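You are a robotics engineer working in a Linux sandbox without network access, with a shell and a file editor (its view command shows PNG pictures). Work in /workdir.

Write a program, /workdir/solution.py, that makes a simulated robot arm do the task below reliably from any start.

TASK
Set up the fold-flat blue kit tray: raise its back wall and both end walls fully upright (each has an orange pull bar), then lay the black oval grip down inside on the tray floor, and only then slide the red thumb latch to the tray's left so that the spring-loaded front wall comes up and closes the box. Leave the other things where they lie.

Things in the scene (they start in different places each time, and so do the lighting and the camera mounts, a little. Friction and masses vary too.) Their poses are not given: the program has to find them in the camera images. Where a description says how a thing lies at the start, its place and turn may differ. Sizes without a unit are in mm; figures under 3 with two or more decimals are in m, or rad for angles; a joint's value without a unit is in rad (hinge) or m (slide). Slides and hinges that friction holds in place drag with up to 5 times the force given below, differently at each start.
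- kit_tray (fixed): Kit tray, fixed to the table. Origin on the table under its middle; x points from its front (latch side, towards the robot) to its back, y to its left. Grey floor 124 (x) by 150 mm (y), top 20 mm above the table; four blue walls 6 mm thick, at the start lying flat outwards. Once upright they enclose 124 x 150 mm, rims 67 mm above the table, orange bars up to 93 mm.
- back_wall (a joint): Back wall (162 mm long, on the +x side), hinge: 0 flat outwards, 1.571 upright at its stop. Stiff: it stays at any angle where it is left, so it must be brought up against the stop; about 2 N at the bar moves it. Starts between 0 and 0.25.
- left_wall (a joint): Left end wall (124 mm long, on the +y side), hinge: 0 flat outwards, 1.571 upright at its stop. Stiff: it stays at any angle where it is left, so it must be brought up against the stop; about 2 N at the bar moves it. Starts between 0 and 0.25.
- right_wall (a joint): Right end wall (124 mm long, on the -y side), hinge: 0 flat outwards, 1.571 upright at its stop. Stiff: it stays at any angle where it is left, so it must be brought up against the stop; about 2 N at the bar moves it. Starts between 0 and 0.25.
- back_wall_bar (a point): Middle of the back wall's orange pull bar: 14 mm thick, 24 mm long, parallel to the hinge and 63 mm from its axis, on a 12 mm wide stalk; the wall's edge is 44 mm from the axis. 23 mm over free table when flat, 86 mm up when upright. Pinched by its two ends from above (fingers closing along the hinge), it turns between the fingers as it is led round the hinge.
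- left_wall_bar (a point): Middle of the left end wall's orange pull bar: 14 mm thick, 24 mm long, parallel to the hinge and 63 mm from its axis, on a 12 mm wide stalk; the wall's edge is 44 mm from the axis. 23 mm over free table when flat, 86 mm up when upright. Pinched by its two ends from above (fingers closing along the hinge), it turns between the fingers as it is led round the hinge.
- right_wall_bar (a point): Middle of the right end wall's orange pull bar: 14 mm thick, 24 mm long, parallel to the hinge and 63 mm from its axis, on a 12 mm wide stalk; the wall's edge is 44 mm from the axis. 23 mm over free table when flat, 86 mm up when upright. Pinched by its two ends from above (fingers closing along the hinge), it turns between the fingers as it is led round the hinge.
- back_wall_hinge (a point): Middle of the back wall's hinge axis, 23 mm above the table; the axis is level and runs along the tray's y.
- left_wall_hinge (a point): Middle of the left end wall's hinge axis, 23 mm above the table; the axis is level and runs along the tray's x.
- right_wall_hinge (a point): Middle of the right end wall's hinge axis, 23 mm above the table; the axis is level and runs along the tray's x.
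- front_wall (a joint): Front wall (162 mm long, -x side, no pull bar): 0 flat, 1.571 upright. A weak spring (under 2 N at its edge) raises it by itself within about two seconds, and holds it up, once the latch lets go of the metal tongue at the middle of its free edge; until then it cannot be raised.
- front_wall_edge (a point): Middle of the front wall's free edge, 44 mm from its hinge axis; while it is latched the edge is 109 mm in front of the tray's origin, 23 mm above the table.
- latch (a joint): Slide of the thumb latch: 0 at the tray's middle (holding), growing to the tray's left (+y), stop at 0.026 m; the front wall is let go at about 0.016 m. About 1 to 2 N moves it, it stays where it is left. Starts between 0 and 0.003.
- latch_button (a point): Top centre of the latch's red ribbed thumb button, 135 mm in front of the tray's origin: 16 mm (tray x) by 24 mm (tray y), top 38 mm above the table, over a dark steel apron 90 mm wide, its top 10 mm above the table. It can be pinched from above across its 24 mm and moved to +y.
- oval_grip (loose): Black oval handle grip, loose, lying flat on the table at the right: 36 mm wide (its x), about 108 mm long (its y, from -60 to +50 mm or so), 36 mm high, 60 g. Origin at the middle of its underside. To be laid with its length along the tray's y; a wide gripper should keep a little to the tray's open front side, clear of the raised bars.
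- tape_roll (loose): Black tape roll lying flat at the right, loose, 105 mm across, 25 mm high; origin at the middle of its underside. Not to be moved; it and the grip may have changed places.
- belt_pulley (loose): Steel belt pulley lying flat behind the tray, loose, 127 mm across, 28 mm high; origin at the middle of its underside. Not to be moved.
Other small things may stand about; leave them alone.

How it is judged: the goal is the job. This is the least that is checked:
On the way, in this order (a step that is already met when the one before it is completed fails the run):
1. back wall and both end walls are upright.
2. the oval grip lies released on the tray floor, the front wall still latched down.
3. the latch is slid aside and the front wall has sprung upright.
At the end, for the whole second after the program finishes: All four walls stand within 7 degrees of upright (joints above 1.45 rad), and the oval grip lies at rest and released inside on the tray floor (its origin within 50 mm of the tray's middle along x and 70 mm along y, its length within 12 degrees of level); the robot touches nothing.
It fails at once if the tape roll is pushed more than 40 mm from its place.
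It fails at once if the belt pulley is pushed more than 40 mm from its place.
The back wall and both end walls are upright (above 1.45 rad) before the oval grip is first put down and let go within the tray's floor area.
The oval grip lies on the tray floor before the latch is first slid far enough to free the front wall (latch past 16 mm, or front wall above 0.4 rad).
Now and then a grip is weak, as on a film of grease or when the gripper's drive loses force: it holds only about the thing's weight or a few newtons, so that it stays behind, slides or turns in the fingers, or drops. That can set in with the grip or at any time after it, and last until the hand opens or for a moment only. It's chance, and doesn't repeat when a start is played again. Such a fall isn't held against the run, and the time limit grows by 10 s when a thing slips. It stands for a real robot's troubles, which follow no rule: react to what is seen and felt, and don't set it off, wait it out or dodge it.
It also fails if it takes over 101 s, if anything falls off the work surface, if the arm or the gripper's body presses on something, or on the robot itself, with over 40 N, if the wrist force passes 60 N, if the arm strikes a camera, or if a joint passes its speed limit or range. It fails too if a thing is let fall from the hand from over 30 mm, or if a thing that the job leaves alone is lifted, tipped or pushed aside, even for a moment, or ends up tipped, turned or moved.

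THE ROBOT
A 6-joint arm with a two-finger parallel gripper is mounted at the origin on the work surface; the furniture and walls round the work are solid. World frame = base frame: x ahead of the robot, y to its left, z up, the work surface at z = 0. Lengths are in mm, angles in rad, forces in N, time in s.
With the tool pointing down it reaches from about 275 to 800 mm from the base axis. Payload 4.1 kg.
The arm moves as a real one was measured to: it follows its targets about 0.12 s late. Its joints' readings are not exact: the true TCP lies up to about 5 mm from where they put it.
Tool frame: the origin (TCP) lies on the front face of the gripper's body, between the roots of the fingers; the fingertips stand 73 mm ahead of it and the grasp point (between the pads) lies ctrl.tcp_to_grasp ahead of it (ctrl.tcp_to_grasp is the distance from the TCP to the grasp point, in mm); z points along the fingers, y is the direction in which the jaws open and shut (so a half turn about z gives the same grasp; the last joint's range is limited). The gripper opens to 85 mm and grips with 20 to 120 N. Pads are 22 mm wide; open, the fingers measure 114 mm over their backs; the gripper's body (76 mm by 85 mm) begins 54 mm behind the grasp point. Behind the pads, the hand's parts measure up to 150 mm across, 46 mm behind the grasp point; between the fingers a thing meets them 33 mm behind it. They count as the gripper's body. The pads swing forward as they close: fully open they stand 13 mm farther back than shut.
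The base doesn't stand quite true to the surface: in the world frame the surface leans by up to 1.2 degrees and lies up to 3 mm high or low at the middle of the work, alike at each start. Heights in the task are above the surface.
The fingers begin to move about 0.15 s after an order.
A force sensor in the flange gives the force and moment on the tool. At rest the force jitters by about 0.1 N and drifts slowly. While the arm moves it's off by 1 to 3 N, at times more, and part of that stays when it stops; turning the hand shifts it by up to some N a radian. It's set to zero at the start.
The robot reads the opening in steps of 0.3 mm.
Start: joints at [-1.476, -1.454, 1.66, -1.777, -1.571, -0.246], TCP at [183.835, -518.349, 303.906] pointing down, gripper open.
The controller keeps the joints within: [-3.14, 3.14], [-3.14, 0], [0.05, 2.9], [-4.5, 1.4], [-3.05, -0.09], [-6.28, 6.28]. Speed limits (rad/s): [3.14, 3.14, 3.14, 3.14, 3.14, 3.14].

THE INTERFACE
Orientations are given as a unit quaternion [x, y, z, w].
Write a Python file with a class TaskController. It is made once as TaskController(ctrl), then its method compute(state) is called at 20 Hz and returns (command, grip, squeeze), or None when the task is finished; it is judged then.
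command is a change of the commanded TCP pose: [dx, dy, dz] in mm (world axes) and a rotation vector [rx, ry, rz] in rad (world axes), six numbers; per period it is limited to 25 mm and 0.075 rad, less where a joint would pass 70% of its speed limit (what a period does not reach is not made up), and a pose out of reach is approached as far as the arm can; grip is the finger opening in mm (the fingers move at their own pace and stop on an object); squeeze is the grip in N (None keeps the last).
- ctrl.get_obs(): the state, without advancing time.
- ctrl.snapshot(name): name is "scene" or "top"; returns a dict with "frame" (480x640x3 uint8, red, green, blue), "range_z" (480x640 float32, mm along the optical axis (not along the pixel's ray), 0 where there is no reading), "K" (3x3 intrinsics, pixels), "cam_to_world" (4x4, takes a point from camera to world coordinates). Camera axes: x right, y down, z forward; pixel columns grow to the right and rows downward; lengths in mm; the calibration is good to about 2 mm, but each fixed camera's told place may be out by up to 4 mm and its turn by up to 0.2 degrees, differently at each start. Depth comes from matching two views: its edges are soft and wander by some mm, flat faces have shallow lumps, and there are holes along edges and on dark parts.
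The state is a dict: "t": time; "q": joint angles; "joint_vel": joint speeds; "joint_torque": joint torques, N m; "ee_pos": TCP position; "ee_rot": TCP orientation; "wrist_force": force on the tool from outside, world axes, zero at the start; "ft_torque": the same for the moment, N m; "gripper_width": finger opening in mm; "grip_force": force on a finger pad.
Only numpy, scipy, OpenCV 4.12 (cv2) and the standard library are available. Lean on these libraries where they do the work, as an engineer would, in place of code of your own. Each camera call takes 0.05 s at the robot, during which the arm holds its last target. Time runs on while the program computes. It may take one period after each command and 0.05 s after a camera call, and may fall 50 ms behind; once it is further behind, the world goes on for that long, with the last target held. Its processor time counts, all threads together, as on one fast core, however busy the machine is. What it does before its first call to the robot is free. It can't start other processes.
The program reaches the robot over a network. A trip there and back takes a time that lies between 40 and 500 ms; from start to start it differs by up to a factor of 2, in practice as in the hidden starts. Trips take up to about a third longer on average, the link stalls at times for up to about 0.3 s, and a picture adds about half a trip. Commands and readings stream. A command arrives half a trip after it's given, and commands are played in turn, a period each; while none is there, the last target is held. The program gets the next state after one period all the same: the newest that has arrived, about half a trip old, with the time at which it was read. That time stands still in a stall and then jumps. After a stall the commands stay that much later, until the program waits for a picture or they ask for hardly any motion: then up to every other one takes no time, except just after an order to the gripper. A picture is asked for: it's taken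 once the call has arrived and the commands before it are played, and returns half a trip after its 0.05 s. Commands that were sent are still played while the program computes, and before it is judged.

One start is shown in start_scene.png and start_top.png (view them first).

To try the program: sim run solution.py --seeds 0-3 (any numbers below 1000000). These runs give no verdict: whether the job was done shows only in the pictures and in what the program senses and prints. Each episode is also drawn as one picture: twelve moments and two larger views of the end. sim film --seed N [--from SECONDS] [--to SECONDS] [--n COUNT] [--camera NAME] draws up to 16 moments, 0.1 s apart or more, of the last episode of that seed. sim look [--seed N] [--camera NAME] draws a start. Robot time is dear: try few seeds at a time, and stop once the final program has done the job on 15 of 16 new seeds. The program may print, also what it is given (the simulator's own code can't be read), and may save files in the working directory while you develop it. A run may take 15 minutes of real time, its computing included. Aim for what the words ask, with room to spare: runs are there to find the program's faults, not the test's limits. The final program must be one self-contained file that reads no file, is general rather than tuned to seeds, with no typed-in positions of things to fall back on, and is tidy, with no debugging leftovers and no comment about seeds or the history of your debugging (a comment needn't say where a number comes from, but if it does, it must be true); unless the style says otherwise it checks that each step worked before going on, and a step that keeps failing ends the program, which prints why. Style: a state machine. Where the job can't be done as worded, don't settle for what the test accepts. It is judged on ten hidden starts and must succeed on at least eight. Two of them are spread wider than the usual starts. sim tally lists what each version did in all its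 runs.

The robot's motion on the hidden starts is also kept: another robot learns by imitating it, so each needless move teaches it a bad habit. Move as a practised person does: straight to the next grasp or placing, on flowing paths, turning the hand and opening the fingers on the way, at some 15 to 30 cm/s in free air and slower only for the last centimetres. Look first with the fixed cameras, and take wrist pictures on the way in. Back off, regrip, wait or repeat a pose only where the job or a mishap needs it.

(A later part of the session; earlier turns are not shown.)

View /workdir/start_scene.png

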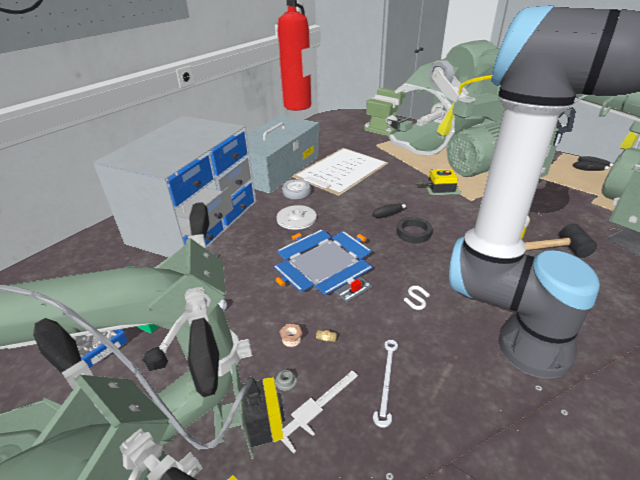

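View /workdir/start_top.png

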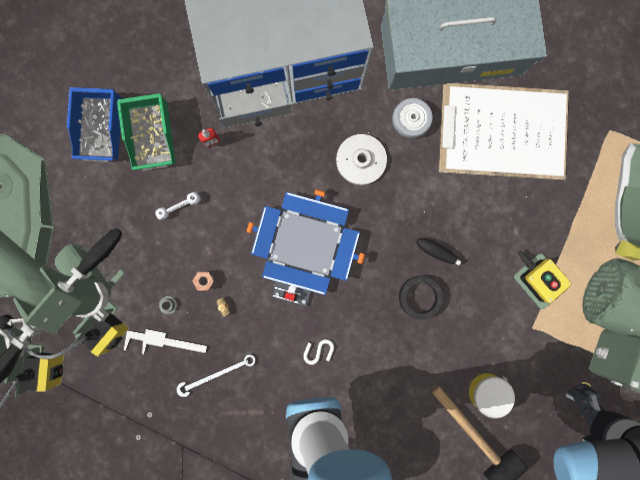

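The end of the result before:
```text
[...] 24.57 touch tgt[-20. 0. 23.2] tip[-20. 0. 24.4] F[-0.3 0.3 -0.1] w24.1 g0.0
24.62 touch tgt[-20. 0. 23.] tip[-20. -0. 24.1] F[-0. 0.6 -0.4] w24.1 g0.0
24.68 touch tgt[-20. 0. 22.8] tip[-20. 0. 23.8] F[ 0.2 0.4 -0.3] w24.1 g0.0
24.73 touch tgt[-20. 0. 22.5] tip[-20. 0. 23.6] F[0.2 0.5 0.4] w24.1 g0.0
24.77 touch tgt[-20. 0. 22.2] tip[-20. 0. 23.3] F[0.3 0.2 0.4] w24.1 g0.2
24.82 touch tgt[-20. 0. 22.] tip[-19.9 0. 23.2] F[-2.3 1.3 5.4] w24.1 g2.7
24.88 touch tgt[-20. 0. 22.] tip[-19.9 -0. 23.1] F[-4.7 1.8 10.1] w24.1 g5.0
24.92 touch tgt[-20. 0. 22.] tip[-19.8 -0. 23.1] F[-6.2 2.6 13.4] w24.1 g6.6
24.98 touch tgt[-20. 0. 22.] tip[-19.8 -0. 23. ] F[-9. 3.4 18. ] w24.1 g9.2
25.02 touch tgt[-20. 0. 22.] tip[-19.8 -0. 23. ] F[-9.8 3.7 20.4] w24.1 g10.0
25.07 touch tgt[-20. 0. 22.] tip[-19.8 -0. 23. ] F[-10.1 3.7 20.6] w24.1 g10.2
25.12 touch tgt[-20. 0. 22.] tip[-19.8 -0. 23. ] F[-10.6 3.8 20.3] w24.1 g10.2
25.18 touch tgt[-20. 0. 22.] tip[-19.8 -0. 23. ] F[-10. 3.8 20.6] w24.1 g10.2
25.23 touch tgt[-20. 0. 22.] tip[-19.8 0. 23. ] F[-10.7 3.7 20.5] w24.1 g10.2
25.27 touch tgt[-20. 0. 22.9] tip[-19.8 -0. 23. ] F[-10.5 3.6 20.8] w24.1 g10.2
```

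```bash
cd /workdir; for f in data/e_*.txt; do echo $f; tr -s ' ' <$f | awk '{if($2!=p&&(p=="close"||p=="centre"||p=="arc"))print l; if($2=="arc"&&++n%9==0)print "   ",$0; p=$2;l=$0}'; done
cat > t2.py <<'E'
import pickle,glob
exec(open('p1.py').read())
rows=[]
for f in sorted(glob.glob('data/e_*.pkl')):
    sh,tr,er=pickle.load(open(f,'rb'));tr=Frame(*tr);row=[]
    for k,ss in sh.items():
        V=[View(s,e) for s,e in zip(ss,er)]
        print(f,k,[[ (lambda a:a and round(float(a),2))(see_bar_angle([v],tr,w)) for w in PULLED_WALLS] for v in V])
        for v in V:
            c=v.project(tr.to_world(50*Z));row.append(cv2.resize(cv2.getRectSubPix(v.rgb,(128,128),tuple(c)),(320,320)))
    rows.append(np.hstack(row))
cv2.imwrite('a.png',np.vstack(rows)[...,::-1])
E
python3 t2.py
```

View /workdir/a.png

```text
data/e_546.txt
4.03 close tgt[ 0. -142.1 25.5] tip[ 2.1 -142.1 26.5] F[21.8 2.1 -6.2] w23.2 g28.6
4.83 centre tgt[ 2.1 -142.1 25.5] tip[ 2.8 -142.2 26.2] F[4. 0.9 7. ] w23.2 g30.1
    5.28 arc tgt[ 2.8 -131.2 51.4] tip[ 2.7 -137.4 41.2] F[ 7.3 -3.5 -11. ] w23.2 g27.8
    5.72 arc tgt[ 3.1 -110.1 70. ] tip[ 2.9 -120.7 63.1] F[ 0.1 -11.6 -3.3] w23.2 g28.2
    6.17 arc tgt[ 2.9 -90.3 77.2] tip[ 3. -96. 76.] F[ -3. -11. 2.7] w23.2 g28.6
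    6.62 arc tgt[ 2.8 -83.5 78.1] tip[ 2.9 -87.4 77.8] F[ -1.1 -11.2 1. ] w23.2 g28.3
    7.08 arc tgt[ 2.7 -76.7 78.3] tip[ 3. -80.6 78.4] F[ -0.8 -10.9 2.5] w23.2 g28.5
    7.53 arc tgt[ 2.6 -72.2 78.1] tip[ 3.1 -75.8 78.3] F[ -5.3 -33.1 10.7] w23.2 g29.1
7.62 arc tgt[ 2.6 -72.2 78.1] tip[ 3.1 -75.7 78.3] F[ -6.8 -35.3 10.9] w23.2 g29.2
11.09 close tgt[127.9 0. 31. ] tip[128.3 -4. 30.5] F[ -3.5 -31.7 2.7] w23.5 g22.3
11.89 centre tgt[127.9 -3.8 31. ] tip[128.2 -5. 30.7] F[ 1.6 -11.9 -0.8] w23.5 g21.6
    12.24 arc tgt[118.8 -4.4 51. ] tip[124.8 -5.1 40.8] F[ 5.1 -5.8 -4.4] w23.5 g21.4
    12.69 arc tgt[98.2 -4.8 70. ] tip[108.2 -5.2 63.6] F[ 6.3 -3.5 -0.1] w23.5 g21.6
    13.14 arc tgt[78.4 -5. 77.5] tip[84. -5.2 77. ] F[ 5.5 -1.8 4.5] w23.5 g22.2
    13.59 arc tgt[71.7 -5.1 78.7] tip[75.4 -5.2 79.1] F[ 5.1 -1.2 3.7] w23.5 g22.3
    14.04 arc tgt[64.9 -5.1 79.2] tip[68.6 -5.2 79.8] F[5. 0.3 3.6] w23.5 g22.3
    14.49 arc tgt[59.6 -5.1 79. ] tip[63.1 -5.2 80. ] F[ 30.1 4.1 -10. ] w23.5 g20.9
14.64 arc tgt[59.6 -5.1 79. ] tip[62.7 -5.2 80. ] F[ 36.8 6.5 -13.5] w23.5 g20.5
18.16 close tgt[ 0. 142.5 23.1] tip[ 2.8 142.4 24.4] F[24.3 2.9 -2.4] w23.2 g27.7
18.96 centre tgt[ 2.6 142.5 23.1] tip[ 3.5 142.5 23.9] F[7.7 0.5 2.7] w23.2 g28.2
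    19.26 arc tgt[ 3.1 137.4 41.2] tip[ 3.5 142.4 24. ] F[ 8.8 2.9 -4.1] w23.2 g27.6
    19.71 arc tgt[ 3.8 120.2 63.5] tip[ 3.6 134.3 47.7] F[ 5.7 5.2 -4.9] w23.2 g27.2
    20.16 arc tgt[ 4. 95.2 76.2] tip[ 3.7 115.4 68.1] F[-2.3 10. 1.6] w23.2 g28.1
    20.61 arc tgt[ 3.6 86.2 78.4] tip[ 3.8 92.9 78. ] F[-5.1 9.7 8.9] w23.2 g29.3
    21.06 arc tgt[ 3.3 79.4 79.3] tip[ 3.6 85.5 79.4] F[-0.5 8.7 3.5] w23.2 g28.9
    21.51 arc tgt[ 3.4 72.6 79.1] tip[ 3.5 78.5 79.9] F[0.7 6.7 3.3] w23.2 g28.9
21.81 arc tgt[ 3.4 71.9 79. ] tip[ 3.4 76. 79.9] F[ 5.4 31. -3.4] w23.2 g28.1
data/e_586.txt
3.73 close tgt[ 0. -141.4 29.3] tip[ 2.3 -141.3 30.4] F[24.7 0.7 -7.1] w23.2 g27.9
4.53 centre tgt[ 2.2 -141.4 29.3] tip[ 3. -141.4 30.2] F[ 2.9 -0.1 6.5] w23.2 g29.5
    4.98 arc tgt[ 3. -128.9 54.5] tip[ 2.9 -135.6 44.6] F[ 9.2 -4.8 -12.5] w23.2 g27.0
    5.43 arc tgt[ 3.4 -106.6 71.6] tip[ 3.1 -117.7 65.4] F[ -0.2 -13. -6.2] w23.2 g27.3
    5.88 arc tgt[ 3.2 -90.2 76.9] tip[ 3.2 -93.7 76.5] F[ -3.5 -14. 2.4] w23.2 g28.1
6.03 arc tgt[ 3.2 -90.2 76.9] tip[ 3.2 -91.8 76.9] F[ -2.8 -13.4 1.2] w23.2 g28.1
9.55 close tgt[129.7 0. 21. ] tip[129.8 -0.8 21. ] F[-2. -7. 2.3] w23.5 g25.3
10.35 centre tgt[129.7 -0.9 21. ] tip[129.8 -1.1 21. ] F[-0.4 -3.3 1.5] w23.5 g25.2
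    10.65 arc tgt[125.2 -1. 39.3] tip[128.5 -1.1 28. ] F[ 4.4 -1.6 -5.1] w23.5 g24.5
    11.10 arc tgt[108.8 -1.1 62.1] tip[116.6 -1.1 53.3] F[ 2.8 -1.3 -6. ] w23.5 g24.2
    11.55 arc tgt[84. -1.1 75.4] tip[95.1 -1. 71.3] F[ 5. 0.9 -3.1] w23.5 g24.3
    12.00 arc tgt[72.6 -1.1 77.4] tip[76.1 -1. 77.5] F[ 6.3 0.2 -0.4] w23.5 g24.6
    12.45 arc tgt[65.8 -1. 77.7] tip[69.4 -1. 78.3] F[5.2 0.3 1.6] w23.5 g24.8
    12.90 arc tgt[60.5 -1. 77.5] tip[64. -1.1 78.4] F[ 33.6 3.3 -12.9] w23.5 g23.1
13.05 arc tgt[60.5 -1. 77.5] tip[63.7 -1.1 78.4] F[ 42.6 4.1 -17.1] w23.5 g22.6
16.57 close tgt[ 0. 140.9 31. ] tip[ 2.6 140.8 32.4] F[24.9 2.8 -2.3] w23.2 g27.3
17.37 centre tgt[ 2.7 140.9 31. ] tip[ 3.4 140.9 31.8] F[ 6.7 -0.2 3.2] w23.2 g27.9
    17.67 arc tgt[ 3.1 133.5 48.3] tip[ 3.3 139.4 36.3] F[ 7.5 3.9 -6.6] w23.2 g26.8
    18.12 arc tgt[ 3.6 113.7 68.3] tip[ 3.4 124.9 59.6] F[ 2.7 7.6 -3.9] w23.2 g26.9
    18.57 arc tgt[ 3.6 92. 77.1] tip[ 3.5 101.6 74.8] F[-3. 10.1 4.4] w23.2 g27.6
    19.02 arc tgt[ 3.4 85.3 78.4] tip[ 3.4 89.5 78.2] F[-0.2 7.2 2.4] w23.2 g27.6
    19.47 arc tgt[ 3.3 78.5 78.8] tip[ 3.4 82.7 79.1] F[-0.9 7.6 3. ] w23.2 g27.6
    19.92 arc tgt[ 3.3 72.4 78.7] tip[ 3.4 76.9 79.3] F[ 2. 20.4 1. ] w23.2 g27.4
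20.12 arc tgt[ 3.3 72.4 78.7] tip[ 3.3 76.3 79.2] F[ 4.6 34.2 -1.2] w23.2 g27.1
data/e_589.txt
4.17 close tgt[ 0. -142.7 21.4] tip[ 0.5 -142.7 21.6] F[ 5.6 -0.4 -1.8] w23.5 g25.2
4.97 centre tgt[ 0.6 -142.7 21.4] tip[ 0.7 -142.7 21.5] F[ 0.8 -0.1 0.4] w23.5 g25.4
    5.42 arc tgt[ 0.8 -133.7 48. ] tip[ 0.6 -139.8 35.6] F[ 2.5 -5.6 -5.3] w23.5 g24.6
    5.87 arc tgt[ 0.9 -114.1 68.2] tip[ 0.7 -125.3 59.6] F[-0.6 -7.3 -2.2] w23.5 g24.7
    6.32 arc tgt[ 0.7 -92.5 77.1] tip[ 0.8 -101.9 74.9] F[-2.4 -7.4 2. ] w23.5 g25.1
    6.77 arc tgt[ 0.7 -85.8 78.3] tip[ 0.8 -89.8 78.3] F[ 0.1 -7. 2.2] w23.5 g24.9
    7.22 arc tgt[ 0.7 -79. 78.8] tip[ 0.8 -83. 79.1] F[-0.2 -6.2 2.2] w23.5 g25.0
    7.67 arc tgt[ 0.6 -72.2 78.4] tip[ 0.8 -76.9 79.1] F[ 2. -16.8 -1.6] w23.5 g24.6
7.92 arc tgt[ 0.6 -72.2 78.4] tip[ 0.7 -76.1 79.1] F[ 4.7 -33.6 -5.8] w23.5 g23.9
11.53 close tgt[128.8 0. 27.2] tip[128.9 -5. 28.2] F[ -0.2 -33.2 1.8] w23.5 g22.2
12.33 centre tgt[128.8 -4.2 27.2] tip[128.9 -5.9 28. ] F[ -2.5 -15.1 5.4] w23.5 g22.0
    12.53 arc tgt[125.1 -4.7 39.2] tip[128.7 -6. 28.5] F[ 6.2 -12.4 -4.6] w23.5 g21.1
    12.98 arc tgt[108.9 -5.6 62.2] tip[118.3 -6.2 52.1] F[ 7.8 -7.7 -5.4] w23.5 g20.9
    13.43 arc tgt[84.3 -6. 75.8] tip[97.7 -6.2 71.1] F[ 9.4 -1.8 -0.7] w23.5 g21.2
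    13.88 arc tgt[73. -6.1 78.1] tip[77.5 -6.3 78.7] F[ 9.4 -0.4 3.4] w23.5 g21.8
    14.32 arc tgt[66.2 -6.1 78.8] tip[70.8 -6.2 79.7] F[8.5 0.1 4.7] w23.5 g22.0
    14.78 arc tgt[59.4 -6.1 78.7] tip[63.8 -6.3 80. ] F[ 8.3 -0.4 5.4] w23.5 g22.1
15.03 arc tgt[59.4 -6.1 78.7] tip[62.4 -6.2 80. ] F[36.2 -2.2 -9.2] w23.5 g20.5
18.65 close tgt[ 0. 142.4 23.8] tip[ 1.1 142.4 24.3] F[12.2 0.5 -3.6] w23.2 g28.0
19.45 centre tgt[ 1.2 142.4 23.8] tip[ 1.5 142.4 24.3] F[ 0.6 -0.7 4.9] w23.2 g28.8
    19.65 arc tgt[ 1.2 139.4 36. ] tip[ 1.4 142.3 24.8] F[ 6.8 0.2 -8.2] w23.2 g27.5
    20.10 arc tgt[ 1.7 124.2 59.6] tip[ 1.4 133.7 48.6] F[ 3. 10.2 -8.2] w23.2 g27.2
    20.55 arc tgt[ 1.7 100.5 74.9] tip[ 1.6 114.6 68.7] F[-5.1 17.1 5.7] w23.2 g28.9
    21.00 arc tgt[ 1.4 90.7 77.8] tip[ 1.5 92.7 78.2] F[-5.9 14.2 10.6] w23.2 g30.3
21.00 arc tgt[ 1.4 90.7 77.8] tip[ 1.5 92.7 78.2] F[-5.9 14.2 10.6] w23.2 g30.3
data/e_546.pkl right wall [[None, 0.21, 0.22], [None, 0.26, 0.13]]
data/e_546.pkl back wall [[None, None, 0.22], [1.58, 1.58, 0.13]]
data/e_546.pkl left wall [[None, 1.57, None], [1.58, 1.59, 1.55]]
data/e_586.pkl right wall [[None, 0.17, 0.2], [1.42, 0.09, 0.26]]
data/e_586.pkl back wall [[None, None, 0.2], [1.36, 1.6, 0.26]]
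data/e_586.pkl left wall [[1.35, 1.57, None], [1.36, None, 1.56]]
data/e_589.pkl right wall [[None, 0.16, 0.16], [1.56, 0.2, 0.14]]
data/e_589.pkl back wall [[1.57, None, 0.16], [1.56, None, 0.14]]
data/e_589.pkl left wall [[1.57, 1.56, None], [1.56, None, 1.34]]
```

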